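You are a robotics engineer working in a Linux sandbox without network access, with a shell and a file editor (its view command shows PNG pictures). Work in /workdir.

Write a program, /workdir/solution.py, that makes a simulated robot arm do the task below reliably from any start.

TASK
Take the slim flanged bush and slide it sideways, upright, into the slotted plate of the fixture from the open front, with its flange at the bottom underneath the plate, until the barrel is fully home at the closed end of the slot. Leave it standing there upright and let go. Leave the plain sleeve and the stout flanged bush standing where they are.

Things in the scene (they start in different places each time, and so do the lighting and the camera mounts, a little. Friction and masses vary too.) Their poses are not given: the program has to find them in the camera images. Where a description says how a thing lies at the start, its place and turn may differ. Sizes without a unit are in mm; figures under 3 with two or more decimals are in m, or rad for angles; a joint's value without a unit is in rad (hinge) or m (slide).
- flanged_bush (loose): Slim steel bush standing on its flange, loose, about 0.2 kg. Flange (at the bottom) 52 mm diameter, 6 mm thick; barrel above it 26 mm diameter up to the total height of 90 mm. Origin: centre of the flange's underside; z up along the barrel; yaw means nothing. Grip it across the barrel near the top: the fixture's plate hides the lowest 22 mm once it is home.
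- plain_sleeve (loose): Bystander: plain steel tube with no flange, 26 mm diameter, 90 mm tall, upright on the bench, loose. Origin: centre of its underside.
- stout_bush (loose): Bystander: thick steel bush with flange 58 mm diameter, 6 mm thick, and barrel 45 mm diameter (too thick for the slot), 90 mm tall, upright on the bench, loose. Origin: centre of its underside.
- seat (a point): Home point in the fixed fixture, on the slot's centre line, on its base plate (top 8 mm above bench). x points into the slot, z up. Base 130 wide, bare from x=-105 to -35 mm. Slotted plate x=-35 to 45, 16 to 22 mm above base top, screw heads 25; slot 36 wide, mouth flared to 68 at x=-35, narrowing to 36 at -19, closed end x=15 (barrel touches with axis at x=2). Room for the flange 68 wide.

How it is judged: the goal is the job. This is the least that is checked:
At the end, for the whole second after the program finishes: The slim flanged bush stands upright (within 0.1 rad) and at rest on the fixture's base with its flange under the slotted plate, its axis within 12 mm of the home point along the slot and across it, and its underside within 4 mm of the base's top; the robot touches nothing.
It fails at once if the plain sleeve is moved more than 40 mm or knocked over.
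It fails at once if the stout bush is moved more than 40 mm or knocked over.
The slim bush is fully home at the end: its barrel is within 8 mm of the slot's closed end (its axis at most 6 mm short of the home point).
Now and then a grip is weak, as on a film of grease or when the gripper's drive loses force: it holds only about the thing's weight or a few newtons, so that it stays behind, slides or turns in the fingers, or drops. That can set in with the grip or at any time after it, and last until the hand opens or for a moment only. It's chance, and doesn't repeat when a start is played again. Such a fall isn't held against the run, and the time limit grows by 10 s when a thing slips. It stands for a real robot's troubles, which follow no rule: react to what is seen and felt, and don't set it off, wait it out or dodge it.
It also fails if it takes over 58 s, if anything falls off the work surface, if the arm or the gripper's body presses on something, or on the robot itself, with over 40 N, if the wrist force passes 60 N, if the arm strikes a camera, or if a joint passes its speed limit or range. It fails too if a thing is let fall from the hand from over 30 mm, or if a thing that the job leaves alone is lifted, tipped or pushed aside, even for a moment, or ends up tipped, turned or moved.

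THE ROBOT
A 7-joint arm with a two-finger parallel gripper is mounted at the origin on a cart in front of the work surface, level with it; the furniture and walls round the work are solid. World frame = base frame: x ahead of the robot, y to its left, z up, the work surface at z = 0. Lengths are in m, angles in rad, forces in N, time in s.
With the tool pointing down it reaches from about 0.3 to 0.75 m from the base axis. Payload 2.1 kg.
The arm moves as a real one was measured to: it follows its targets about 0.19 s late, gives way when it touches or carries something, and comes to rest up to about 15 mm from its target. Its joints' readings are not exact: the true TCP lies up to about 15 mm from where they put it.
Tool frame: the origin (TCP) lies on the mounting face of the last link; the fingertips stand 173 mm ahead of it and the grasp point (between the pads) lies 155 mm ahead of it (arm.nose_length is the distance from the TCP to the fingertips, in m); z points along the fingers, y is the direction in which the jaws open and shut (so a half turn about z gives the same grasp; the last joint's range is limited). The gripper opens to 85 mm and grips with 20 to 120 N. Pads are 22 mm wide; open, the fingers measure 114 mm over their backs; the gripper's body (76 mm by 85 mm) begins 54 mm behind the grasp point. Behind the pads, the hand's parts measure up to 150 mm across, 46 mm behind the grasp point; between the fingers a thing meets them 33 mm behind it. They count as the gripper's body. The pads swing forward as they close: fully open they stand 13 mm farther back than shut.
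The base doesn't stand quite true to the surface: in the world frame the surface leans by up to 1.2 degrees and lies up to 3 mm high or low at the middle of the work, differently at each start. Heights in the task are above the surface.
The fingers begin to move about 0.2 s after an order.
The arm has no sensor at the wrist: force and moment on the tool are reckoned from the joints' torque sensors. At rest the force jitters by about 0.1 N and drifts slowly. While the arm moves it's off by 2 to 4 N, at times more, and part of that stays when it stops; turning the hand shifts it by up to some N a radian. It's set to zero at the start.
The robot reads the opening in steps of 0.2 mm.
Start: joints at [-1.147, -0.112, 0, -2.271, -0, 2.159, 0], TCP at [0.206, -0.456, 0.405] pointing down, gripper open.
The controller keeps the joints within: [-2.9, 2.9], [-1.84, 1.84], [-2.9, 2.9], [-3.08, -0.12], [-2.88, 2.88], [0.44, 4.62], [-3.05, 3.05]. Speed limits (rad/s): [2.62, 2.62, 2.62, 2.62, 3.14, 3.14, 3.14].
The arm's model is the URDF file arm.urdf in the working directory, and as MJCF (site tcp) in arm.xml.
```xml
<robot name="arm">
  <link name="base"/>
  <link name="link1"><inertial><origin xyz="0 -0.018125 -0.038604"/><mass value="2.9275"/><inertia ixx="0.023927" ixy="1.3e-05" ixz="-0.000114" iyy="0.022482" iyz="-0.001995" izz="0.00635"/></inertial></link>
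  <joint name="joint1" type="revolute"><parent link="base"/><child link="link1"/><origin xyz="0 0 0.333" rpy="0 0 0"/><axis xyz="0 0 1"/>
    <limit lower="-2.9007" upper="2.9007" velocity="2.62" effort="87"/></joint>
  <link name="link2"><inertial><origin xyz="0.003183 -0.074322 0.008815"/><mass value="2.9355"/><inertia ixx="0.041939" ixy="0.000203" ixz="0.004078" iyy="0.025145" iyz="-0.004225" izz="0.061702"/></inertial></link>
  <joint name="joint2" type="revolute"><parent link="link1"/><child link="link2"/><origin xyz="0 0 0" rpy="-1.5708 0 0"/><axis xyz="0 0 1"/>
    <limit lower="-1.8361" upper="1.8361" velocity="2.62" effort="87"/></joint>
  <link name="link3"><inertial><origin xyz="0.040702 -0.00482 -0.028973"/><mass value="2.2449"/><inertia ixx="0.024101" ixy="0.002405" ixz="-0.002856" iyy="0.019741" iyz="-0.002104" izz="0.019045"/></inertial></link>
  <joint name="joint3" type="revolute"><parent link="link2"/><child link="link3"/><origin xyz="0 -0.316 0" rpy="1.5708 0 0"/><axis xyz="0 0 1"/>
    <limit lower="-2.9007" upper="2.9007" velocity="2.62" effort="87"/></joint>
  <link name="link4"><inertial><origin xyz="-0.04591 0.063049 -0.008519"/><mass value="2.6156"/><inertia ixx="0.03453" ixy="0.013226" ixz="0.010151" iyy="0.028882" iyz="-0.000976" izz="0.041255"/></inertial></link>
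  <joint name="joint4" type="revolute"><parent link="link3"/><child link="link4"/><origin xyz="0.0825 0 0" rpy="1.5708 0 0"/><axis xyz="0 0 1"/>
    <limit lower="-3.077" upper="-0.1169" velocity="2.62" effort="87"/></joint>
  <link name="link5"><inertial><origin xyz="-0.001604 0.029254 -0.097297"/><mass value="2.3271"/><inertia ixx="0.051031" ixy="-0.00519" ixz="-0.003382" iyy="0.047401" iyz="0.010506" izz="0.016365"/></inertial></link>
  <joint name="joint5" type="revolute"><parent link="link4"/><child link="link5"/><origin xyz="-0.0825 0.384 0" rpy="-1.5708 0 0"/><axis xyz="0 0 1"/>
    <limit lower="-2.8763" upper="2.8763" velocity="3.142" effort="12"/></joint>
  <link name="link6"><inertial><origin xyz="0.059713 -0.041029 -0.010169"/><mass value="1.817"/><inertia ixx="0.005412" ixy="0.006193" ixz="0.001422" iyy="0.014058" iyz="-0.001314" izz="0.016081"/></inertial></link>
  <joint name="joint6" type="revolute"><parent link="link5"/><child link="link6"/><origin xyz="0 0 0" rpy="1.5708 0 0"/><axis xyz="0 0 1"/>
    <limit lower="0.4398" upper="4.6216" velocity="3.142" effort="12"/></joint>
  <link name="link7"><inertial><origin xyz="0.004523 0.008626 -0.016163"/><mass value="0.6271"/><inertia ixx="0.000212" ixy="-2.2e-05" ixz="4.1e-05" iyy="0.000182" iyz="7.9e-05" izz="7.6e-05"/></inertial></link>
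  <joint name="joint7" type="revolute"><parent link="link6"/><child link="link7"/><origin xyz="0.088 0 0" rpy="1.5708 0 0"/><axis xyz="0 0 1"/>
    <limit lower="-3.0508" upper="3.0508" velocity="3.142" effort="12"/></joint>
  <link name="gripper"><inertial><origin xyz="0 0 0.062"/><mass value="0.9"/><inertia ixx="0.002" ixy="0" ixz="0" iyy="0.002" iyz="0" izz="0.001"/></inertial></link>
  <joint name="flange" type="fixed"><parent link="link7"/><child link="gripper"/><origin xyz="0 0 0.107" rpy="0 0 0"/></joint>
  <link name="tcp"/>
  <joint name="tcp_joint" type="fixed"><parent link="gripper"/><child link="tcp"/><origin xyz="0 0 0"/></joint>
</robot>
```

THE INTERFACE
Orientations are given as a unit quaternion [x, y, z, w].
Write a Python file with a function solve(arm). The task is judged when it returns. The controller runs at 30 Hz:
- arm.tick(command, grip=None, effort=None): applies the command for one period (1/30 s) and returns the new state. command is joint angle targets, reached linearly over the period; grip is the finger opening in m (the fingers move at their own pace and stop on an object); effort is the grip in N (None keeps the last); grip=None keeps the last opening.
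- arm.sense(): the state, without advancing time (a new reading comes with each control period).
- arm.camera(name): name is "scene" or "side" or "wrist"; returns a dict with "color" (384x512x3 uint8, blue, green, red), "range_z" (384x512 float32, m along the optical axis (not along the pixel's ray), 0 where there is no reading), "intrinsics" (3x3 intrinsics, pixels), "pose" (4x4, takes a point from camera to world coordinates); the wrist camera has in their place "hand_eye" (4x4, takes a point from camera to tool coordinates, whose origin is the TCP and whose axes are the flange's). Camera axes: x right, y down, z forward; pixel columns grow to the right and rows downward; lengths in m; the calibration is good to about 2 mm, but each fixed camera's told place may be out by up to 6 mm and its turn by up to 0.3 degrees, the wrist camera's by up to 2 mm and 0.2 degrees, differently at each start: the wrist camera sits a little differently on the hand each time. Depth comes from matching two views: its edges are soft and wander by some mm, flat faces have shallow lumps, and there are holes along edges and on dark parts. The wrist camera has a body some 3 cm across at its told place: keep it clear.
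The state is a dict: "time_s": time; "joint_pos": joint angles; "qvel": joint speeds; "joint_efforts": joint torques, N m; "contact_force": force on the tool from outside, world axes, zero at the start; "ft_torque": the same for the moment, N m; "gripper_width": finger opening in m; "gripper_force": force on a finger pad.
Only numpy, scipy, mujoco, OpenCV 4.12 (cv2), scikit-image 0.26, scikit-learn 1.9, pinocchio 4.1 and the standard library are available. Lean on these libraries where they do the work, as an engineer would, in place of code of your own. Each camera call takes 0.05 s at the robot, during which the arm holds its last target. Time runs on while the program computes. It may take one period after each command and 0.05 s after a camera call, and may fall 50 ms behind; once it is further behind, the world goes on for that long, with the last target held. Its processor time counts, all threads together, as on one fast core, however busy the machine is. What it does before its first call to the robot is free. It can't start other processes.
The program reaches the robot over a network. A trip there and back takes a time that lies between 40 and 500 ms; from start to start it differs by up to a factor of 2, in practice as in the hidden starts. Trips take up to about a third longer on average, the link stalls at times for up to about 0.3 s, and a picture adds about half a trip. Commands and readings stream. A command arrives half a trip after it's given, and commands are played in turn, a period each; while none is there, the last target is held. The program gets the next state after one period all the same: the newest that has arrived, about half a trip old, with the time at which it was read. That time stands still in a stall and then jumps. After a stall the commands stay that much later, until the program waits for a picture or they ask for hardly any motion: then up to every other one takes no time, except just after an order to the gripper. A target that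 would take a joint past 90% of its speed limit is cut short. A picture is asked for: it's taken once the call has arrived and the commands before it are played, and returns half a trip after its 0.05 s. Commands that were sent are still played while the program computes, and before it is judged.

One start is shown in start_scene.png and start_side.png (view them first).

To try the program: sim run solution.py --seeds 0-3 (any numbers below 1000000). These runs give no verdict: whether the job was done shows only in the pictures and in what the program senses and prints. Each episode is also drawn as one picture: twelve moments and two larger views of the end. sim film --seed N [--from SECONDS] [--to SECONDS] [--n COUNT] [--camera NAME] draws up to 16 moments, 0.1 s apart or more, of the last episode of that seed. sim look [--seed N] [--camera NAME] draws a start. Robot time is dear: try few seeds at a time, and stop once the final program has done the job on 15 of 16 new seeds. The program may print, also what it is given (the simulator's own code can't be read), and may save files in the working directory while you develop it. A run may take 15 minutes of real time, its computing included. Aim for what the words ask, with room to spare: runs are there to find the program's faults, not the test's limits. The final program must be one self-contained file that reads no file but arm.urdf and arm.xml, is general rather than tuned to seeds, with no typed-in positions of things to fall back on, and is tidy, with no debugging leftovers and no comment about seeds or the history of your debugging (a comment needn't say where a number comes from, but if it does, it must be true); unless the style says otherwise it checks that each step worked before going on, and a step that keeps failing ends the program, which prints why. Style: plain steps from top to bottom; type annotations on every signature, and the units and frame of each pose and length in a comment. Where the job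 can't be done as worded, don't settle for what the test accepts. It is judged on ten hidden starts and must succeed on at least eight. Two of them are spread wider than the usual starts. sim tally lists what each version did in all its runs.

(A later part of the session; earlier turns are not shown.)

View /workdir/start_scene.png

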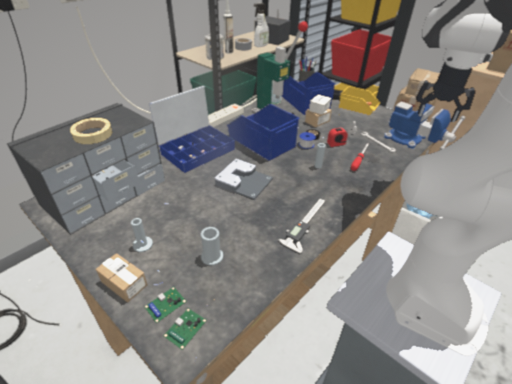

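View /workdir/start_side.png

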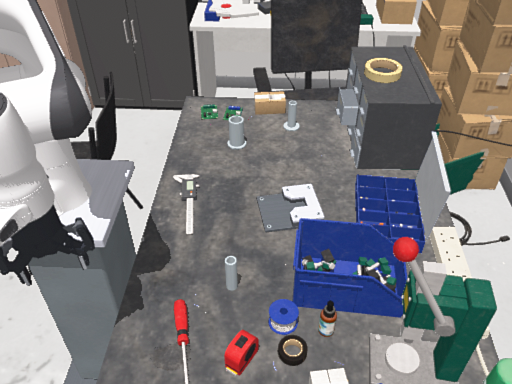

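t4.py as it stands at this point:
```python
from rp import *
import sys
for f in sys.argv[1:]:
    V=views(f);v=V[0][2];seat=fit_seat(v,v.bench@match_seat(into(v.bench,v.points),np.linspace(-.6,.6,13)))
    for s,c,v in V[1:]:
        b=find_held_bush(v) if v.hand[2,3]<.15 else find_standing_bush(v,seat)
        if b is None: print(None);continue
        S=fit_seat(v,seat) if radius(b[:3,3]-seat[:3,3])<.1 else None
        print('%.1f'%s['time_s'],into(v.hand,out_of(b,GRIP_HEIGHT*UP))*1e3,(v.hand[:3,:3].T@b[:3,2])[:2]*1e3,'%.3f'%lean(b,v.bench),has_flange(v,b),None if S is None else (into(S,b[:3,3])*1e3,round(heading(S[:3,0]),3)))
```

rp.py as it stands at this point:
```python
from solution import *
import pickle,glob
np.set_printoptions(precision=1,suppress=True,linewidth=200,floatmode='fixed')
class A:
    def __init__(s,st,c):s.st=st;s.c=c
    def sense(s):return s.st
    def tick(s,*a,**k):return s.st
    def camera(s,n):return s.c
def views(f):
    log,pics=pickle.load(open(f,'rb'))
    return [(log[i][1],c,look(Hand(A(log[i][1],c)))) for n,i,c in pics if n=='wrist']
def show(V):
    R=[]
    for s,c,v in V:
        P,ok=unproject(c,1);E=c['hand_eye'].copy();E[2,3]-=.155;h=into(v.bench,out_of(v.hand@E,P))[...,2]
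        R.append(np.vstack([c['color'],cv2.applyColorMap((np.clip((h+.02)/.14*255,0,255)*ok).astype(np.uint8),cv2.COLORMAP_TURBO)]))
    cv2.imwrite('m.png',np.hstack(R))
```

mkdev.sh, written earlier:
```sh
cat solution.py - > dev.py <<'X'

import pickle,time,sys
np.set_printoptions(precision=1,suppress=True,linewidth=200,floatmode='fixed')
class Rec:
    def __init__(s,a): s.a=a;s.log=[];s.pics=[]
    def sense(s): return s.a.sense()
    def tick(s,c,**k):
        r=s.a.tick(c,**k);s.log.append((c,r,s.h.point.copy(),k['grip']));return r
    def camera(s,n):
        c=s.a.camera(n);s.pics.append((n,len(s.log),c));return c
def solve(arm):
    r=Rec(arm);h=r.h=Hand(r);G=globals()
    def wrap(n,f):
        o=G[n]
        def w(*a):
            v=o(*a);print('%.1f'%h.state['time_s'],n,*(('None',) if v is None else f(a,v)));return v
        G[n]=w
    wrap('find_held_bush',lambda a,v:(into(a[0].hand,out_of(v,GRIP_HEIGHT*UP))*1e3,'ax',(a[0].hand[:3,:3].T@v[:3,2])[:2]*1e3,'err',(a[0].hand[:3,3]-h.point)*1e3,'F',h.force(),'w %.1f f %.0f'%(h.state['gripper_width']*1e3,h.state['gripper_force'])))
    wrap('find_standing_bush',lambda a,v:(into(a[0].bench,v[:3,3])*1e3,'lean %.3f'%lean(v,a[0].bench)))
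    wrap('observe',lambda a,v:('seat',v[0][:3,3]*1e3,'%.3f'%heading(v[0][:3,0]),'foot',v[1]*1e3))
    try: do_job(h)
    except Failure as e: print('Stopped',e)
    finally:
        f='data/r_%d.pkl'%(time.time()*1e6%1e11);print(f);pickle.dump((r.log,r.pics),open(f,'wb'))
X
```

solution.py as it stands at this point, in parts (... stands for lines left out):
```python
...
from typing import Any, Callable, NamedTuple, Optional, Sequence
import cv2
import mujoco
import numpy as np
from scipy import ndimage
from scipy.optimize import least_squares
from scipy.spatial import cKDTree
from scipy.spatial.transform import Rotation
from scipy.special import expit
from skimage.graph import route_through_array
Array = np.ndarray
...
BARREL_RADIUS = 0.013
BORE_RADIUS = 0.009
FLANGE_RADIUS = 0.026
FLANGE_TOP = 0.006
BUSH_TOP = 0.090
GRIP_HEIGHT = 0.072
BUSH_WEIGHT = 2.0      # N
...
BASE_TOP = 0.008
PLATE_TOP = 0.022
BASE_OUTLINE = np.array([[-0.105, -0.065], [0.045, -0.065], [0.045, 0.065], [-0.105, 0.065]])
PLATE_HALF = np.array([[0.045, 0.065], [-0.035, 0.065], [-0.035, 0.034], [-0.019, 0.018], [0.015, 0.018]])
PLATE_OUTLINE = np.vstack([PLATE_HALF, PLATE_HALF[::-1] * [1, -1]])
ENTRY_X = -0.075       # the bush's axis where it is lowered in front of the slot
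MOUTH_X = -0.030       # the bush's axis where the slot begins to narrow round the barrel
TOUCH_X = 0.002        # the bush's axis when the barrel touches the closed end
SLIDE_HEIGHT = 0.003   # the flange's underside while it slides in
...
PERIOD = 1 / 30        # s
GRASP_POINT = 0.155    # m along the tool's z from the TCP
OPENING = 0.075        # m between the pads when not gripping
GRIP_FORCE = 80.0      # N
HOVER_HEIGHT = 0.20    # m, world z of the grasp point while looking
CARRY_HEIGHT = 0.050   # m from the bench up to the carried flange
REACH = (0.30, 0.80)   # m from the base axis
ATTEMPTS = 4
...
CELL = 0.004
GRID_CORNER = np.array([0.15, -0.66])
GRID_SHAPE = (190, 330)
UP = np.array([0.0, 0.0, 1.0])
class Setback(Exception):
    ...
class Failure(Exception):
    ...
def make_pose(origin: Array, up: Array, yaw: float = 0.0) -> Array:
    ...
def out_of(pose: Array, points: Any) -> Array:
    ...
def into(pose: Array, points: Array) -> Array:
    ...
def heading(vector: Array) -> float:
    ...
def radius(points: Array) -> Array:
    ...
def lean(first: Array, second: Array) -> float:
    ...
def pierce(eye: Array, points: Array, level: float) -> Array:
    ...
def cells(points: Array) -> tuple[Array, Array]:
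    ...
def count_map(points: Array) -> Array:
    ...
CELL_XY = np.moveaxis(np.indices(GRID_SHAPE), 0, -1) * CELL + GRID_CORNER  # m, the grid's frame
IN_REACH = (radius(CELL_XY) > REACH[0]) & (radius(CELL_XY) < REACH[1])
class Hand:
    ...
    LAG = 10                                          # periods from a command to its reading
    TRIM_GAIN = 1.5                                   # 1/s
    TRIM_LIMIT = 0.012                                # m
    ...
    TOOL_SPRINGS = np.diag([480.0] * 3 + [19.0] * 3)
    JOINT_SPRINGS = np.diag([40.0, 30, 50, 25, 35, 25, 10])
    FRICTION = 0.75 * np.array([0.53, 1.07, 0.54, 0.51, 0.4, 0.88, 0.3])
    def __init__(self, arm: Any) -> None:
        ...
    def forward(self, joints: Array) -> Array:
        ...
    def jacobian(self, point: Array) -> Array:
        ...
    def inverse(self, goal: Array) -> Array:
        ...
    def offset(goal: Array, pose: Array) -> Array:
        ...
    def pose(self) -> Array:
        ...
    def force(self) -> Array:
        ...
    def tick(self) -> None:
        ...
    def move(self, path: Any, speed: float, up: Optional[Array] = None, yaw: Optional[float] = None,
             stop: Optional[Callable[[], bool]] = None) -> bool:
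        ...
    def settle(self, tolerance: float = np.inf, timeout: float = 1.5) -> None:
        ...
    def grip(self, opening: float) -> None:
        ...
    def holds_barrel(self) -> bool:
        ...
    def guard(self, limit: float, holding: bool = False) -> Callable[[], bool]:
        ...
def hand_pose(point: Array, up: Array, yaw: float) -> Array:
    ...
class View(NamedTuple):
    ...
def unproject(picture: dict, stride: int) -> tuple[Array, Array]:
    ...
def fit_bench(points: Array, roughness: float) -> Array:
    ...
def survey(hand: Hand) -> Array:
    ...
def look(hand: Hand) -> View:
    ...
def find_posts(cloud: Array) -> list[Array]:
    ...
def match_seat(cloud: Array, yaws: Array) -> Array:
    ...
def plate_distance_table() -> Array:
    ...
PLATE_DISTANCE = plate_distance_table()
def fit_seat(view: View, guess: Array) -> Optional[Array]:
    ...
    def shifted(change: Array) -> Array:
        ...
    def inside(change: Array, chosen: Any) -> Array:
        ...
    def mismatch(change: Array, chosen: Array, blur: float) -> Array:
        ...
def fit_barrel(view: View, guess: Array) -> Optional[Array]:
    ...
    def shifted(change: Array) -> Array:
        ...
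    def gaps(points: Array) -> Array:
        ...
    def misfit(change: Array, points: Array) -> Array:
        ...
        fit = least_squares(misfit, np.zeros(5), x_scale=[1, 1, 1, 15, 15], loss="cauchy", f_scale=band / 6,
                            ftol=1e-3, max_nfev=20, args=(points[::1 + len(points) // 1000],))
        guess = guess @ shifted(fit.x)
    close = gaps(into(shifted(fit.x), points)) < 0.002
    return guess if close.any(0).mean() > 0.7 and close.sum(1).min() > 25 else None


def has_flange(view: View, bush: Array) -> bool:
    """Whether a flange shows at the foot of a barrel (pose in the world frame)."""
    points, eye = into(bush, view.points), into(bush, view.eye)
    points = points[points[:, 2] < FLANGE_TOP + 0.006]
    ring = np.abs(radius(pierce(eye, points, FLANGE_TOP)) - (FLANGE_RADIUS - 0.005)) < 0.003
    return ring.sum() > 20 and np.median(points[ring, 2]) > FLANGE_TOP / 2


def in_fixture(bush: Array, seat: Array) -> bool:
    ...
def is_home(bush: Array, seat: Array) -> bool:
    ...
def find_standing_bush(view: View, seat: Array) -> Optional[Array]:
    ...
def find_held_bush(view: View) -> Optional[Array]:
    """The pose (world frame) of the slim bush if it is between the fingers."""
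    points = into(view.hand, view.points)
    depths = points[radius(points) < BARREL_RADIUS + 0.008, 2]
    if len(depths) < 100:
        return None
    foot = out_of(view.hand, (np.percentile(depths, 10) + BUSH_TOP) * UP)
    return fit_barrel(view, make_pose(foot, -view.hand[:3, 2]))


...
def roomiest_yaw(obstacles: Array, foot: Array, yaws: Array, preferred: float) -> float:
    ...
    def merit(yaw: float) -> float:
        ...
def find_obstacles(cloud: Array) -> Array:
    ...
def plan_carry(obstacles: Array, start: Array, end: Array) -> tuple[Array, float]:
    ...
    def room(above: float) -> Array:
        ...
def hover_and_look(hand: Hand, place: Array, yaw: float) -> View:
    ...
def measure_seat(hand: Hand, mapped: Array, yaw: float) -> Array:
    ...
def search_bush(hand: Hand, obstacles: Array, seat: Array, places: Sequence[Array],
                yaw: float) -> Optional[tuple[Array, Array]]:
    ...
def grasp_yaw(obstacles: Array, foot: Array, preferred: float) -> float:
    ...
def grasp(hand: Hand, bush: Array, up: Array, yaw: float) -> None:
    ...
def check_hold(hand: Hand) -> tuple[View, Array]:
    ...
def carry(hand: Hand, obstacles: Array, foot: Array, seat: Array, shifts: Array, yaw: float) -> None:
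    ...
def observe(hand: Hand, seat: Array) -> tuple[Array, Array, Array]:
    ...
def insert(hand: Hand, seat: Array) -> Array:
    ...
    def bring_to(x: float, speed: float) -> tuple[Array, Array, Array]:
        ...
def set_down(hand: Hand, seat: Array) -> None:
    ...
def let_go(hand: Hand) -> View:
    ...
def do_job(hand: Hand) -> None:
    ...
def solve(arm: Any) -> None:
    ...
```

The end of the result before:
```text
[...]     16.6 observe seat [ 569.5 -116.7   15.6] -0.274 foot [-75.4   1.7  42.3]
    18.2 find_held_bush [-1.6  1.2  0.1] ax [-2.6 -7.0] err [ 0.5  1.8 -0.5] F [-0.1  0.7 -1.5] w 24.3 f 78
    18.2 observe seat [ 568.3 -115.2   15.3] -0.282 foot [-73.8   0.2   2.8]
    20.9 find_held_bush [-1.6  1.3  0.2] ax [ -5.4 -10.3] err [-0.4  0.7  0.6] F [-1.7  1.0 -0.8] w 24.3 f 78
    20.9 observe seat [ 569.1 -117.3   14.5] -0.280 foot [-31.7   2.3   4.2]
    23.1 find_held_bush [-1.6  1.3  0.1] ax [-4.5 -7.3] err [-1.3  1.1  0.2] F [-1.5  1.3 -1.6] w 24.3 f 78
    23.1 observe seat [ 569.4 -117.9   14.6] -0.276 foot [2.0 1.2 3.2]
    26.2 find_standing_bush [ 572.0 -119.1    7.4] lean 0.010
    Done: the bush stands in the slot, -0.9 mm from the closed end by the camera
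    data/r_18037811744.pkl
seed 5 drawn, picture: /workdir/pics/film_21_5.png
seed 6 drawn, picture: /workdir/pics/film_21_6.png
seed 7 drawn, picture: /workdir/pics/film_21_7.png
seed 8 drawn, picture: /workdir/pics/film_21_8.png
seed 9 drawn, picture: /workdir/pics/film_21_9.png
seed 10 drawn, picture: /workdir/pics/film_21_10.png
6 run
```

```bash
cd /workdir; python t4.py data/r_18045490425.pkl; python -c "
from rp import *
V=views('data/r_18045490425.pkl');show([V[i] for i in (1,2,3,5)])
for s,c,v in V[:8]:print(v.bench[:3,2]*1e3,-v.hand[:3,2]*1e3,s['joint_pos']*1e3)
log,p=pickle.load(open('data/r_18045490425.pkl','rb'));h=Hand(A(log[0][1],0))
for c,s,pt,g in log[130:260:4]: print('%.2f'%s['time_s'],pt*1e3,(h.forward(s['joint_pos'])[:3,3]-pt)*1e3,-h.forward(s['joint_pos'])[:2,2]*1e3,-h.forward(c)[:2,2]*1e3,s['contact_force'],'%.1f %.0f %.3f'%(s['gripper_width']*1e3,s['gripper_force'],abs(s['qvel']).max()))"
```

View /workdir/m.png

```text
6.1 [  4.3 -19.4 123.7] [8.7 7.3] 0.015 True None
9.1 [-5.1  4.7 -0.8] [-81.2  42.2] 0.085 True None
12.9 [0.3 0.9 0.3] [-88.6   9.0] 0.080 True None
13.6 [-0.0  0.6  0.3] [-95.1   5.8] 0.086 True None
17.6 [ 1.2  0.8 97.3] [-114.1    0.5] 0.012 True None
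19.6 [-2.0 -0.3 -3.4] [6.8 9.6] 0.007 True None
22.8 [-1.5 -0.8 -0.5] [ 4.6 -0.1] 0.007 True None
26.6 [-1.6 -0.8 -0.5] [ 4.9 -5.0] 0.005 True (array([-74.1,  -1.1,  41.8]), 0.226)
28.1 [-1.5 -0.9 -0.5] [6.1 1.5] 0.008 True (array([-73.2,  -1.8,   1.7]), 0.211)
30.8 [-1.5 -0.8 -0.6] [ 5.2 -2.4] 0.005 True (array([-32.5,   0.3,   4.0]), 0.224)
33.0 [-1.6 -0.7 -0.6] [8.1 2.6] 0.008 True (array([2.5, 0.7, 3.0]), 0.223)
35.9 [-3.1  1.9 88.7] [ -0.7 -18.1] 0.013 True (array([ 1.1,  0.4, -0.3]), 0.224)
[ -9.3  17.4 999.8] [  -4.4   -1.0 1000.0] [  110.8   327.9     1.4 -1831.7     0.0  2164.1  1467.4]
[-11.8   3.5 999.9] [  -3.5   -1.4 1000.0] [  610.9   375.2    -2.3 -1757.3    -0.0  2136.1  1967.0]
[-10.3   1.5 999.9] [  -8.2   -5.4 1000.0] [  590.5   593.7    -0.2 -1757.3    -0.0  2360.8  1952.1]
[  -9.6    2.8 1000.0] [-12.3  -8.3 999.9] [  601.1   497.2    -0.2 -1768.4    -0.0  2280.5  1952.9]
[-11.2   1.9 999.9] [-11.9  -8.0 999.9] [  601.1   497.7    -0.2 -1768.4    -0.0  2280.5  1952.9]
[ -9.7   7.5 999.9] [ 14.0 -91.9 995.7] [  554.0   412.7    -0.2 -1787.9   108.9  2234.3  1851.7]
[  -9.5    0.1 1000.0] [ -1.4  16.0 999.9] [  595.6   590.2    -1.0 -1766.6   -19.0  2348.8  1966.2]
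[-10.0   3.1 999.9] [ -7.4  13.5 999.9] [  596.5   506.4    -1.0 -1754.7   -19.2  2259.6  1968.1]
5.46 [533.7 373.7 200.0] [-4.5 -1.8  2.0] [-3.7 -4.4] [10.7  7.0] [-0.1 -2.0 -1.6] 75.1 0 0.142
5.60 [533.7 373.7 200.0] [-3.4  1.4  0.5] [-2.7 -3.3] [10.4  7.2] [-1.7 -1.1 -0.9] 75.1 0 0.049
5.73 [533.7 373.7 200.0] [-1.0 -0.8  0.0] [-3.2 -1.6] [10.6  7.1] [-0.2 -1.6 -1.7] 75.1 0 0.021
6.19 [535.0 373.5 195.4] [-1.3 -1.7  5.0] [-3.5 -1.4] [5.0 2.9] [-1.1 -0.8 -2.2] 75.1 0 0.002
6.32 [540.2 372.9 177.6] [-6.5 -1.0 22.9] [-3.5 -1.4] [-5.9 -9.5] [-1.1 -1.0 -2.3] 75.1 0 0.002
6.45 [547.0 372.1 154.2] [-13.4  -0.3  45.9] [-3.1 -1.1] [-10.6 -18.2] [-0.8 -0.9 -2.2] 75.1 0 0.017
6.58 [552.2 371.5 136.3] [-18.0  -0.3  58.6] [0.1 1.1] [-13.4 -23.1] [-1.6 -0.0 -0.2] 75.1 0 0.157
6.72 [553.5 371.3 131.5] [-12.5   0.1  46.5] [-6.9 -3.6] [-14.1 -24.6] [-1.7 -1.4 -0.3] 75.1 0 0.356
6.86 [553.6 371.4 126.1] [-5.4 -1.3 27.7] [-10.3  -5.7] [-14.4 -24.3] [-1.0 -2.0 -0.9] 75.1 0 0.325
6.99 [553.7 371.5 114.8] [-1.8 -3.7 18.7] [-8.2 -4.1] [-15.1 -22.9] [-2.1 -1.4 -1.3] 75.1 0 0.183
7.12 [553.8 371.7 100.7] [-1.1 -4.5 24.7] [-6.6 -3.0] [-15.7 -22.8] [-0.5 -1.8 -1.7] 75.1 0 0.052
7.26 [553.9 371.8  87.5] [-0.5 -4.2 35.1] [-8.5 -4.3] [-15.7 -23.2] [-1.0 -0.9 -1.1] 75.1 0 0.082
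7.39 [554.0 371.9  78.9] [ 0.6 -3.5 36.8] [-11.2  -6.1] [-15.7 -23.3] [-1.1 -1.8  0.2] 75.1 0 0.156
7.53 [554.0 372.0  76.8] [ 1.5 -2.9 25.8] [-11.9  -6.5] [-15.8 -23.3] [-0.9 -0.5  0.6] 75.1 0 0.195
7.66 [554.0 372.0  76.8] [ 1.6 -2.8 11.2] [-10.7  -5.6] [-14.9 -22.7] [-0.9 -1.4 -1.1] 75.1 0 0.169
7.79 [554.0 372.0  76.8] [ 1.3 -3.0  1.2] [-8.8 -4.3] [ -3.6 -15.3] [-1.1 -1.3 -1.1] 75.1 0 0.079
7.92 [554.0 372.0  76.8] [ 1.1 -3.2 -1.4] [-7.9 -3.7] [ -6.7 -17.4] [-0.8 -1.2 -1.5] 75.1 0 0.005
8.06 [554.0 372.0  76.8] [ 1.1 -3.2 -1.3] [-8.0 -3.8] [-12.3 -21.0] [-0.8 -0.9 -1.2] 75.1 0 0.004
8.19 [554.0 372.0  76.8] [ 1.1 -3.2 -1.2] [-8.1 -3.9] [-13.9 -22.1] [-1.3 -1.0 -1.1] 75.1 0 0.002
8.32 [554.0 372.0  76.8] [ 1.2 -3.1 -1.0] [-8.4 -4.1] [-14.4 -22.4] [-1.5 -1.3 -1.5] 75.1 0 0.002
8.46 [554.0 372.0  76.8] [ 1.1 -2.8 -0.8] [-8.5 -4.4] [-14.6 -22.4] [-1.3 -1.3 -1.9] 75.1 0 0.006
8.59 [554.0 372.0  76.8] [ 0.8 -2.4 -0.7] [-8.4 -4.8] [-15.0 -22.0] [-1.8 -0.9 -1.7] 75.1 0 0.007
8.72 [554.0 372.0  76.8] [ 0.5 -1.9 -0.7] [-8.2 -5.2] [-15.3 -21.5] [-1.1 -0.6 -1.7] 75.1 0 0.005
9.19 [552.9 372.6  76.8] [ 0.9 -1.3 -0.6] [-8.3 -5.4] [-15.4 -21.8] [-0.6 -1.3 -1.5] 75.1 0 0.001
9.32 [548.5 375.0  77.0] [ 5.3 -3.8 -0.7] [-8.3 -5.5] [-17.0 -20.7] [-0.6 -1.0 -1.3] 75.1 0 0.002
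9.45 [548.2 375.2  77.0] [ 5.5 -3.9 -0.7] [-8.3 -5.5] [-17.9 -20.0] [-0.6 -1.5 -1.5] 75.1 0 0.003
9.58 [548.2 375.2  77.0] [ 4.7 -2.4 -0.3] [-8.8 -5.8] [-18.0 -20.0] [-0.9 -2.3 -1.5] 75.1 0 0.036
9.72 [548.2 375.2  77.0] [3.0 0.7 0.5] [-9.7 -6.5] [-17.2 -21.2] [-1.3 -1.9 -1.0] 75.1 0 0.030
9.86 [548.2 375.2  77.0] [2.2 2.2 1.0] [-10.3  -7.0] [-16.8 -21.9] [-0.9 -1.9 -0.4] 75.1 0 0.004
9.98 [548.2 375.2  77.0] [2.2 2.2 1.0] [-10.4  -7.0] [-16.8 -21.9] [-0.9 -1.6 -0.9] 75.1 0 0.001
10.12 [548.2 375.2  77.0] [2.2 2.2 1.0] [-10.4  -7.0] [-16.8 -21.8] [-0.8 -2.1 -1.0] 75.1 0 0.001
10.26 [548.2 375.2  77.0] [2.1 2.1 0.9] [-10.2  -6.8] [-16.8 -21.8] [-0.8 -1.5 -0.9] 75.1 0 0.005
10.39 [548.2 375.2  77.0] [1.6 1.8 0.6] [-9.3 -6.3] [-16.8 -21.8] [-0.6 -1.9 -1.1] 75.1 0 0.013
```

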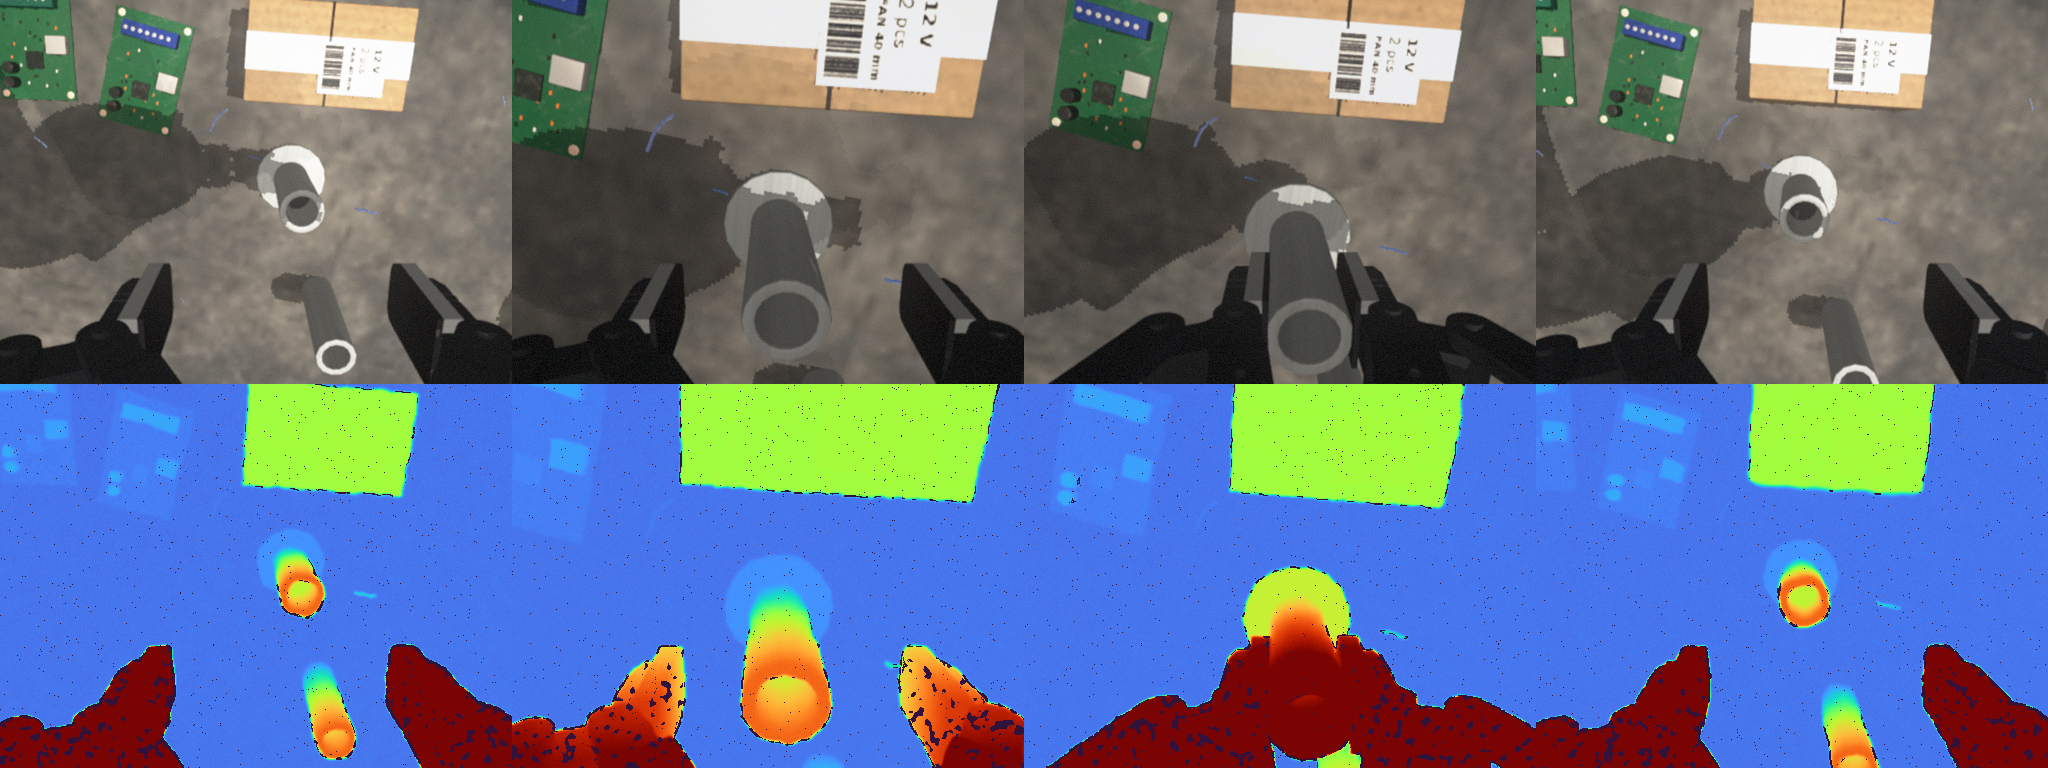

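```bash
cd /workdir; cat > t5.py <<'E'
from rp import *
import sys
V=views(sys.argv[1]);R=[]
for i in map(int,sys.argv[2:]):
    s,c,v=V[i];Q=into(v.hand,v.points);Q=Q[radius(Q)<.05];I=np.full((700,512,3),255,np.uint8)
    for x,y,z in Q*5000:
        cv2.circle(I,(int(250+x),int(180+z)),1,(0,0,0) if abs(y)<25 else (220,190,190),-1)
    b=find_held_bush(v)
    if b is not None:
        a=into(v.hand,out_of(b,[[0,0,0],[0,0,.09]]))
        for d in (-.013,.013):cv2.line(I,*[(int(250+(p[0]+d)*5000),int(180+p[2]*5000)) for p in a],(0,0,255))
    R.append(np.vstack([c['color'],I]))
cv2.imwrite('m.png',np.hstack(R))
E
python t5.py data/r_18045490425.pkl 2 3 6 7
```

View /workdir/m.png

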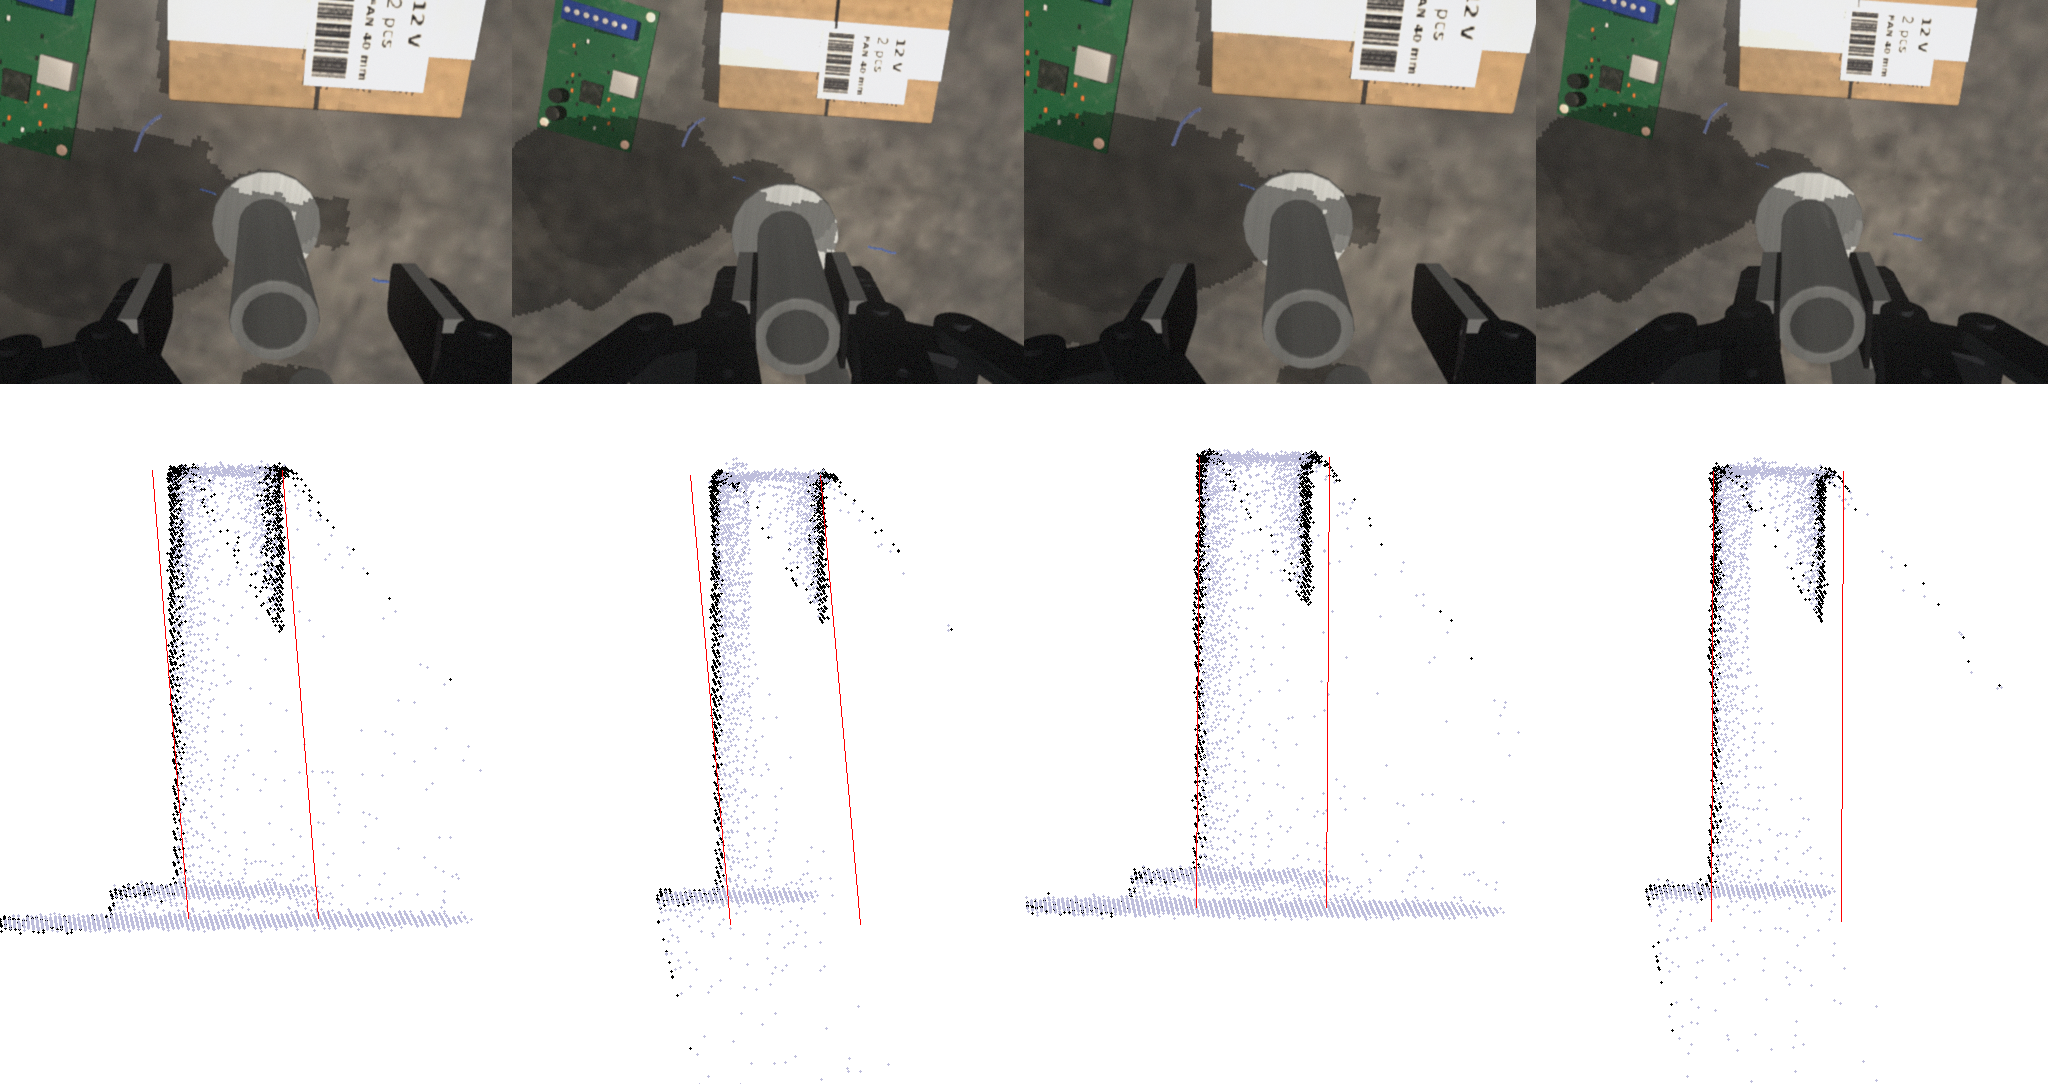

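```bash
cd /workdir; python - <<'E'
s=open('solution.py').read()
a=s.index('    def gaps(');b=s.index('def has_flange')
s=s[:a]+'''    def gaps(bush: Array, points: Array) -> Array:
        """Distances (m) of points from the walls and from the rim of a bush (both world frame).
        The camera sees the outer wall on the near side and the bore on the far side."""
        points, eye = into(bush, points), into(bush, view.eye)
        r, z = radius(points), points[:, 2]
        wall = np.where(points[:, :2] @ eye[:2] > 0, BARREL_RADIUS, BORE_RADIUS)
        return np.array([np.hypot(r - wall, z - np.minimum(z, BUSH_TOP)),
                         np.hypot(r - np.clip(r, BORE_RADIUS, BARREL_RADIUS), z - BUSH_TOP)])

    def misfit(change: Array, points: Array) -> Array:
        return gaps(guess @ shifted(change), points).min(0)

    for band in (0.02, 0.005):
        points = view.points[into(guess, view.points)[:, 2] > PLATE_TOP + 0.008]
        points = points[gaps(guess, points).min(0) < band]
        if len(points) < 100:
            return None
        fit = least_squares(misfit, np.zeros(5), x_scale=[0.002] * 3 + [0.04] * 2, loss="soft_l1",
                            f_scale=band / 8, ftol=1e-3, max_nfev=20, args=(points[::1 + len(points) // 1000],))
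        guess = guess @ shifted(fit.x)
    close = gaps(guess, points) < 0.002
    return guess if close.any(0).mean() > 0.7 and close.sum(1).min() > 25 else None


'''+s[b:]
a=s.index('    depths = points[radius');b=s.index('    return fit_barrel(view, make_pose(foot')
s=s[:a]+'''    points = points[(np.abs(points[:, :2]) < [0.03, 0.025]).all(1) & (points[:, 2] < 0.04)]
    if len(points) < 100:
        return None
    rim = points[points[:, 2] < np.percentile(points[:, 2], 10) + 0.003].mean(0)
    foot = out_of(view.hand, rim + BUSH_TOP * UP)
'''+s[b:]
open('solution.py','w').write(s)
E
cat > t6.py <<'E'
from rp import *
import time
r=np.random.default_rng(0);E=[];L=[];t=[]
for f in sorted(glob.glob('data/r_*')):
    V=views(f);v=V[0][2];seat=fit_seat(v,v.bench@match_seat(into(v.bench,v.points),np.linspace(-.6,.6,13)));o=[]
    for s,c,v in V[1:]:
        if v.hand[2,3]>.155:
            b=find_standing_bush(v,seat);o.append('S%.0f'%(1e3*lean(b,v.bench)) if b is not None else 'S-');continue
        t0=time.process_time();b=find_held_bush(v);t.append(time.process_time()-t0)
        if b is None:o.append('-');continue
        o.append('%.0f'%(1e3*lean(b,v.hand)))
        for k in range(3):
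            D=np.eye(4);D[:3,:3]=Rotation.from_rotvec(r.uniform(-1,1,3)*[.1,.4,0]).as_matrix();D[:3,3]=r.uniform([-.01,-.008,-.025],[.01,.008,.01])
            b2=find_held_bush(v._replace(hand=v.hand@D));E.append(999 if b2 is None else np.linalg.norm(b2[:3,3]-b[:3,3])*1e3)
    print(*o)
print(len(E),np.percentile(E,[50,90,99,100]),max(t))
E
python t6.py
```

```text
S17 3 3 9 2 7 4 7 S11 S16 S- S-
S20 14 11 10 8 12 10 S11 S15 S- S-
S14 22 13 15 8 14 12 S17
S13 17 11 13 12 11 8 S7
S10 11 8 6 10 10 9 S7
S9 6 6 3 2 2 4 S14
S1 1 4 10 6 10 8 S13
S20 10 12 12 S2 13 5 5 5 5 7 S11
156 [0.1 0.3 0.4 0.4] 0.019399850000000107
```

```bash
cd /workdir; sh mkdev.sh; sim run dev.py --seeds 11-18 > o.txt; grep -v -e find_ -e observe -e printed o.txt
```

```text
seed 11: ran (23.42 s, 0.29 s of it while the program computed)
  peaks (forces smoothed over 0.04 s; joint_speed as a share of its limit): {'wrist_N': 3.42, 'joint_speed': 0.58}
    Done: the bush stands in the slot, 0.1 mm from the closed end by the camera
    data/r_18388629773.pkl
seed 12: ran (28.45 s, 0.3 s of it while the program computed)
  peaks (forces smoothed over 0.04 s; joint_speed as a share of its limit): {'wrist_N': 3.74, 'joint_speed': 0.44}
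    Done: the bush stands in the slot, 0.3 mm from the closed end by the camera
    data/r_18390944096.pkl
seed 13: ran (27.39 s, 0.3 s of it while the program computed)
  peaks (forces smoothed over 0.04 s; joint_speed as a share of its limit): {'wrist_N': 3.62, 'joint_speed': 0.46}
    Done: the bush stands in the slot, -0.7 mm from the closed end by the camera
    data/r_18392924964.pkl
seed 14: ran (28.62 s, 0.28 s of it while the program computed)
  peaks (forces smoothed over 0.04 s; joint_speed as a share of its limit): {'wrist_N': 4.34, 'joint_speed': 0.42}
    Done: the bush stands in the slot, -0.0 mm from the closed end by the camera
    data/r_18393586427.pkl
seed 15: ran (28.98 s, 0.25 s of it while the program computed)
  peaks (forces smoothed over 0.04 s; joint_speed as a share of its limit): {'wrist_N': 3.94, 'joint_speed': 0.54}
    Done: the bush stands in the slot, -0.2 mm from the closed end by the camera
    data/r_18418597661.pkl
seed 16: ran (26.77 s, 0.3 s of it while the program computed)
  peaks (forces smoothed over 0.04 s; joint_speed as a share of its limit): {'wrist_N': 3.35, 'joint_speed': 0.45}
    Done: the bush stands in the slot, 0.4 mm from the closed end by the camera
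    data/r_18420453935.pkl
seed 17: ran (23.57 s, 0.31 s of it while the program computed)
  peaks (forces smoothed over 0.04 s; joint_speed as a share of its limit): {'wrist_N': 4.3, 'joint_speed': 0.5}
    Done: the bush stands in the slot, -0.3 mm from the closed end by the camera
    data/r_18417458251.pkl
seed 18: ran (24.97 s, 0.28 s of it while the program computed)
  peaks (forces smoothed over 0.04 s; joint_speed as a share of its limit): {'wrist_N': 4.26, 'joint_speed': 0.52}
    Done: the bush stands in the slot, 0.8 mm from the closed end by the camera
    data/r_18418558219.pkl
seed 11 drawn, picture: /workdir/pics/film_29_11.png
seed 12 drawn, picture: /workdir/pics/film_29_12.png
seed 13 drawn, picture: /workdir/pics/film_29_13.png
seed 14 drawn, picture: /workdir/pics/film_29_14.png
seed 15 drawn, picture: /workdir/pics/film_29_15.png
seed 16 drawn, picture: /workdir/pics/film_29_16.png
seed 17 drawn, picture: /workdir/pics/film_29_17.png
seed 18 drawn, picture: /workdir/pics/film_29_18.png
8 run
```

View /workdir/pics/film_29_15.png

```bash
cd /workdir; cat > mkfault.sh <<'E'
sh mkdev.sh
for m in lift carry edge slot; do cat dev.py - > fault_$m.py <<X

MODE='$m'
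X
cat >> fault_$m.py <<'X'
def _tick(s,c,**k):
    h=s.h;st=getattr(s,'st',0);f=sys._getframe();fr={}
    while f: fr[f.f_code.co_name]=f;f=f.f_back
    if st==0:
        L=fr['carry'].f_locals if 'carry' in fr else {}
        if (MODE=='lift' and L) or (MODE=='carry' and 'end' in L and radius(h.point-L['end'])<.13) or (MODE=='edge' and 'end' in L and radius(h.point-L['end'])<.065) or (MODE=='slot' and 'bring_to' in fr and fr['bring_to'].f_locals['x']>0):
            st=1;s.n=0;print('FAULT',h.state['time_s'])
    if st==1:
        s.n+=1
        if k['grip']>0: st=2
        elif s.n<30: k['grip']=.034
    s.st=st
    r=s.a.tick(c,**k);s.log.append((c,r,s.h.point.copy(),k['grip']));return r
Rec.tick=_tick
X
done
E
sh mkfault.sh; (sim run fault_carry.py --seeds 12; sim run fault_edge.py --seeds 10; sim run fault_slot.py --seeds 11) | grep -v printed
```

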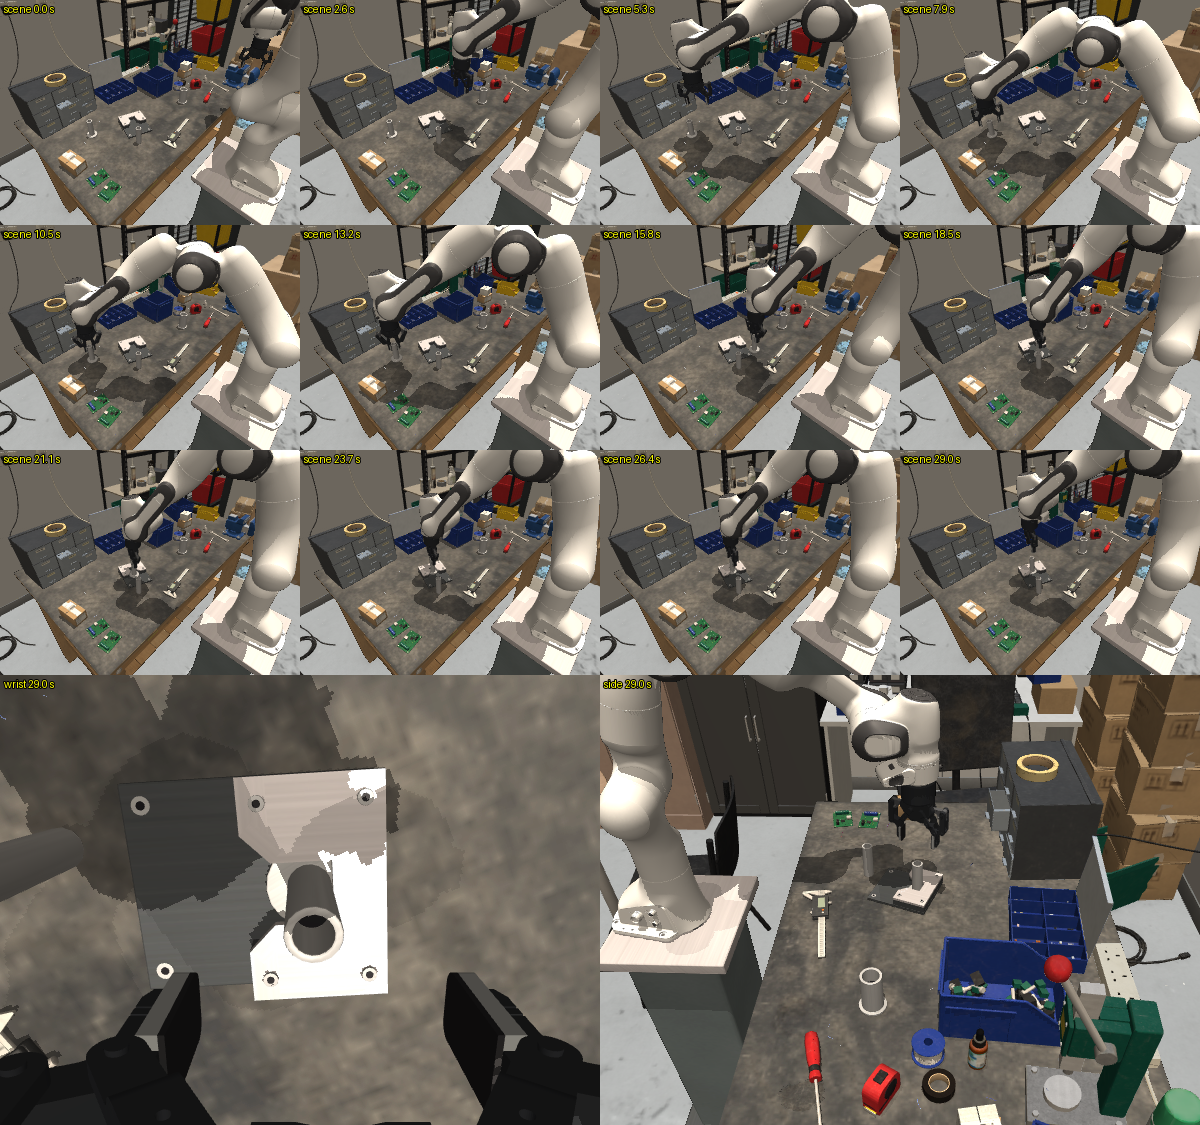

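```text
seed 12: ran (33.07 s, 0.33 s of it while the program computed)
  peaks (forces smoothed over 0.04 s; joint_speed as a share of its limit): {'wrist_N': 3.7, 'joint_speed': 0.44}
    6.9 find_standing_bush [570.9 312.4  -0.8] lean 0.006
    9.2 find_held_bush [-2.3 -1.4 -0.2] ax [-3.3 -0.2] err [-0.7  0.4 -0.9] F [-1.1 -0.2  1.9] w 75.1 f 0
    12.7 find_held_bush [-1.4 -0.0  0.2] ax [-3.6 -1.5] err [ 1.3 -0.7  1.0] F [-1.4 -0.7 -3.4] w 24.3 f 79
    13.0 s: the grip failed on the way; letting go to grip afresh
    16.0 find_standing_bush [573.8 301.7  -0.9] lean 0.007
    18.1 find_held_bush [-0.6 -1.0 -1.8] ax [-1.3 -1.8] err [-0.8  0.6 -0.9] F [-1.1 -1.6  0.9] w 75.1 f 0
    20.7 find_held_bush [-0.6  0.1 -1.5] ax [ 1.8 -2.3] err [1.3 0.3 1.1] F [ 0.3  0.8 -3.1] w 24.3 f 79
    FAULT 21.9167
    22.4 s: the grip failed on the way; letting go to grip afresh
    25.6 find_standing_bush None
    28.5 find_standing_bush None
    31.5 find_standing_bush None
    Stopped the slim bush no longer stands anywhere in sight
    data/r_18552792154.pkl
seed 12 drawn, picture: /workdir/pics/film_30_12.png
1 run
seed 10: ran (27.42 s, 0.3 s of it while the program computed)
  peaks (forces smoothed over 0.04 s; joint_speed as a share of its limit): {'wrist_N': 3.11, 'joint_speed': 0.52}
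    6.3 find_standing_bush [675.4 276.1  -0.6] lean 0.003
    8.5 find_held_bush [-2.9 -2.0 -0.1] ax [-5.9  3.5] err [ 0.1 -0.7 -0.7] F [-0.4 -2.0  1.7] w 75.1 f 0
    11.8 find_held_bush [-2.1  1.2  0.2] ax [-9.5 -8.2] err [ 1.1 -0.8  2.9] F [ 0.0 -2.2 -2.2] w 24.3 f 78
    FAULT 14.85
    15.3 s: the grip failed on the way; letting go to grip afresh
    18.3 find_standing_bush None
    21.3 find_standing_bush None
    23.3 find_standing_bush None
    25.9 find_standing_bush None
    Stopped the slim bush no longer stands anywhere in sight
    data/r_18581419059.pkl
seed 10 drawn, picture: /workdir/pics/film_31_10.png
1 run
seed 11: ran (33.09 s, 0.28 s of it while the program computed)
  peaks (forces smoothed over 0.04 s; joint_speed as a share of its limit): {'wrist_N': 4.06, 'joint_speed': 0.58}
    5.0 find_standing_bush [ 498.7 -280.8   -0.7] lean 0.004
    7.9 find_held_bush [-1.7  1.1 -0.1] ax [-8.2  7.6] err [ 0.2  0.7 -0.6] F [-0.9  0.9 -0.3] w 75.1 f 0
    10.2 find_held_bush [-2.1 -0.6  0.1] ax [-6.6  7.1] err [ 2.3 -1.1  2.4] F [-2.5  1.1 -0.2] w 24.3 f 78
    13.4 find_held_bush [-2.1 -0.6  3.4] ax [-8.4 -0.7] err [-0.2 -0.4 -0.2] F [-2.3  2.6 -2.4] w 24.1 f 79
    13.4 observe seat [ 542.0 -123.9   14.5] -0.374 foot [-72.2  -1.5  38.0]
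    14.8 find_held_bush [-2.0 -0.6  3.5] ax [-12.1   2.5] err [-0.6 -0.8 -0.8] F [-1.3  0.1  0.4] w 24.1 f 79
    14.8 observe seat [ 540.4 -122.4   14.2] -0.391 foot [-73.7  -3.2   2.4]
    16.8 find_held_bush [-2.0 -0.5  3.3] ax [-9.7  3.8] err [-0.6 -0.2  0.7] F [-2.1  0.9 -2.5] w 24.1 f 79
    16.8 observe seat [ 541.9 -124.0   13.7] -0.374 foot [-31.5   1.3   4.5]
    FAULT 16.7833
    17.2 s: the grip failed; letting go to grip afresh
    19.8 find_standing_bush [ 514.5 -117.0    7.3] lean 0.009
    22.5 find_held_bush [-1.2 -0.3 -2.2] ax [-5.3  3.2] err [-0.0  0.8 -0.6] F [-0.9  0.8  1.1] w 75.1 f 0
    24.3 find_held_bush [-1.2 -0.5  0.4] ax [-6.9 -0.3] err [ 0.6 -1.4  0.6] F [-1.7 -0.1 -2.4] w 24.3 f 78
    24.3 observe seat [ 541.6 -124.0   13.5] -0.381 foot [-26.7  -1.2  -0.2]
    26.1 find_held_bush [-1.2 -0.6  0.4] ax [-4.7 -2.1] err [ 1.3 -1.6 -0.2] F [-1.4 -1.2 -2.5] w 24.3 f 78
    26.1 observe seat [ 541.7 -124.2   13.7] -0.379 foot [-25.3  -0.7   2.6]
    28.7 find_held_bush [-1.2 -0.5  0.4] ax [-5.4 -0.1] err [-0.8  0.6  0.5] F [-3.1  0.8 -1.5] w 24.3 f 78
    28.7 observe seat [ 541.7 -125.0   12.7] -0.378 foot [2.8 0.8 4.5]
    31.6 find_standing_bush [ 543.5 -128.1    7.5] lean 0.002
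    Done: the bush stands in the slot, -0.0 mm from the closed end by the camera
    data/r_18615018024.pkl
seed 11 drawn, picture: /workdir/pics/film_32_11.png
1 run
```

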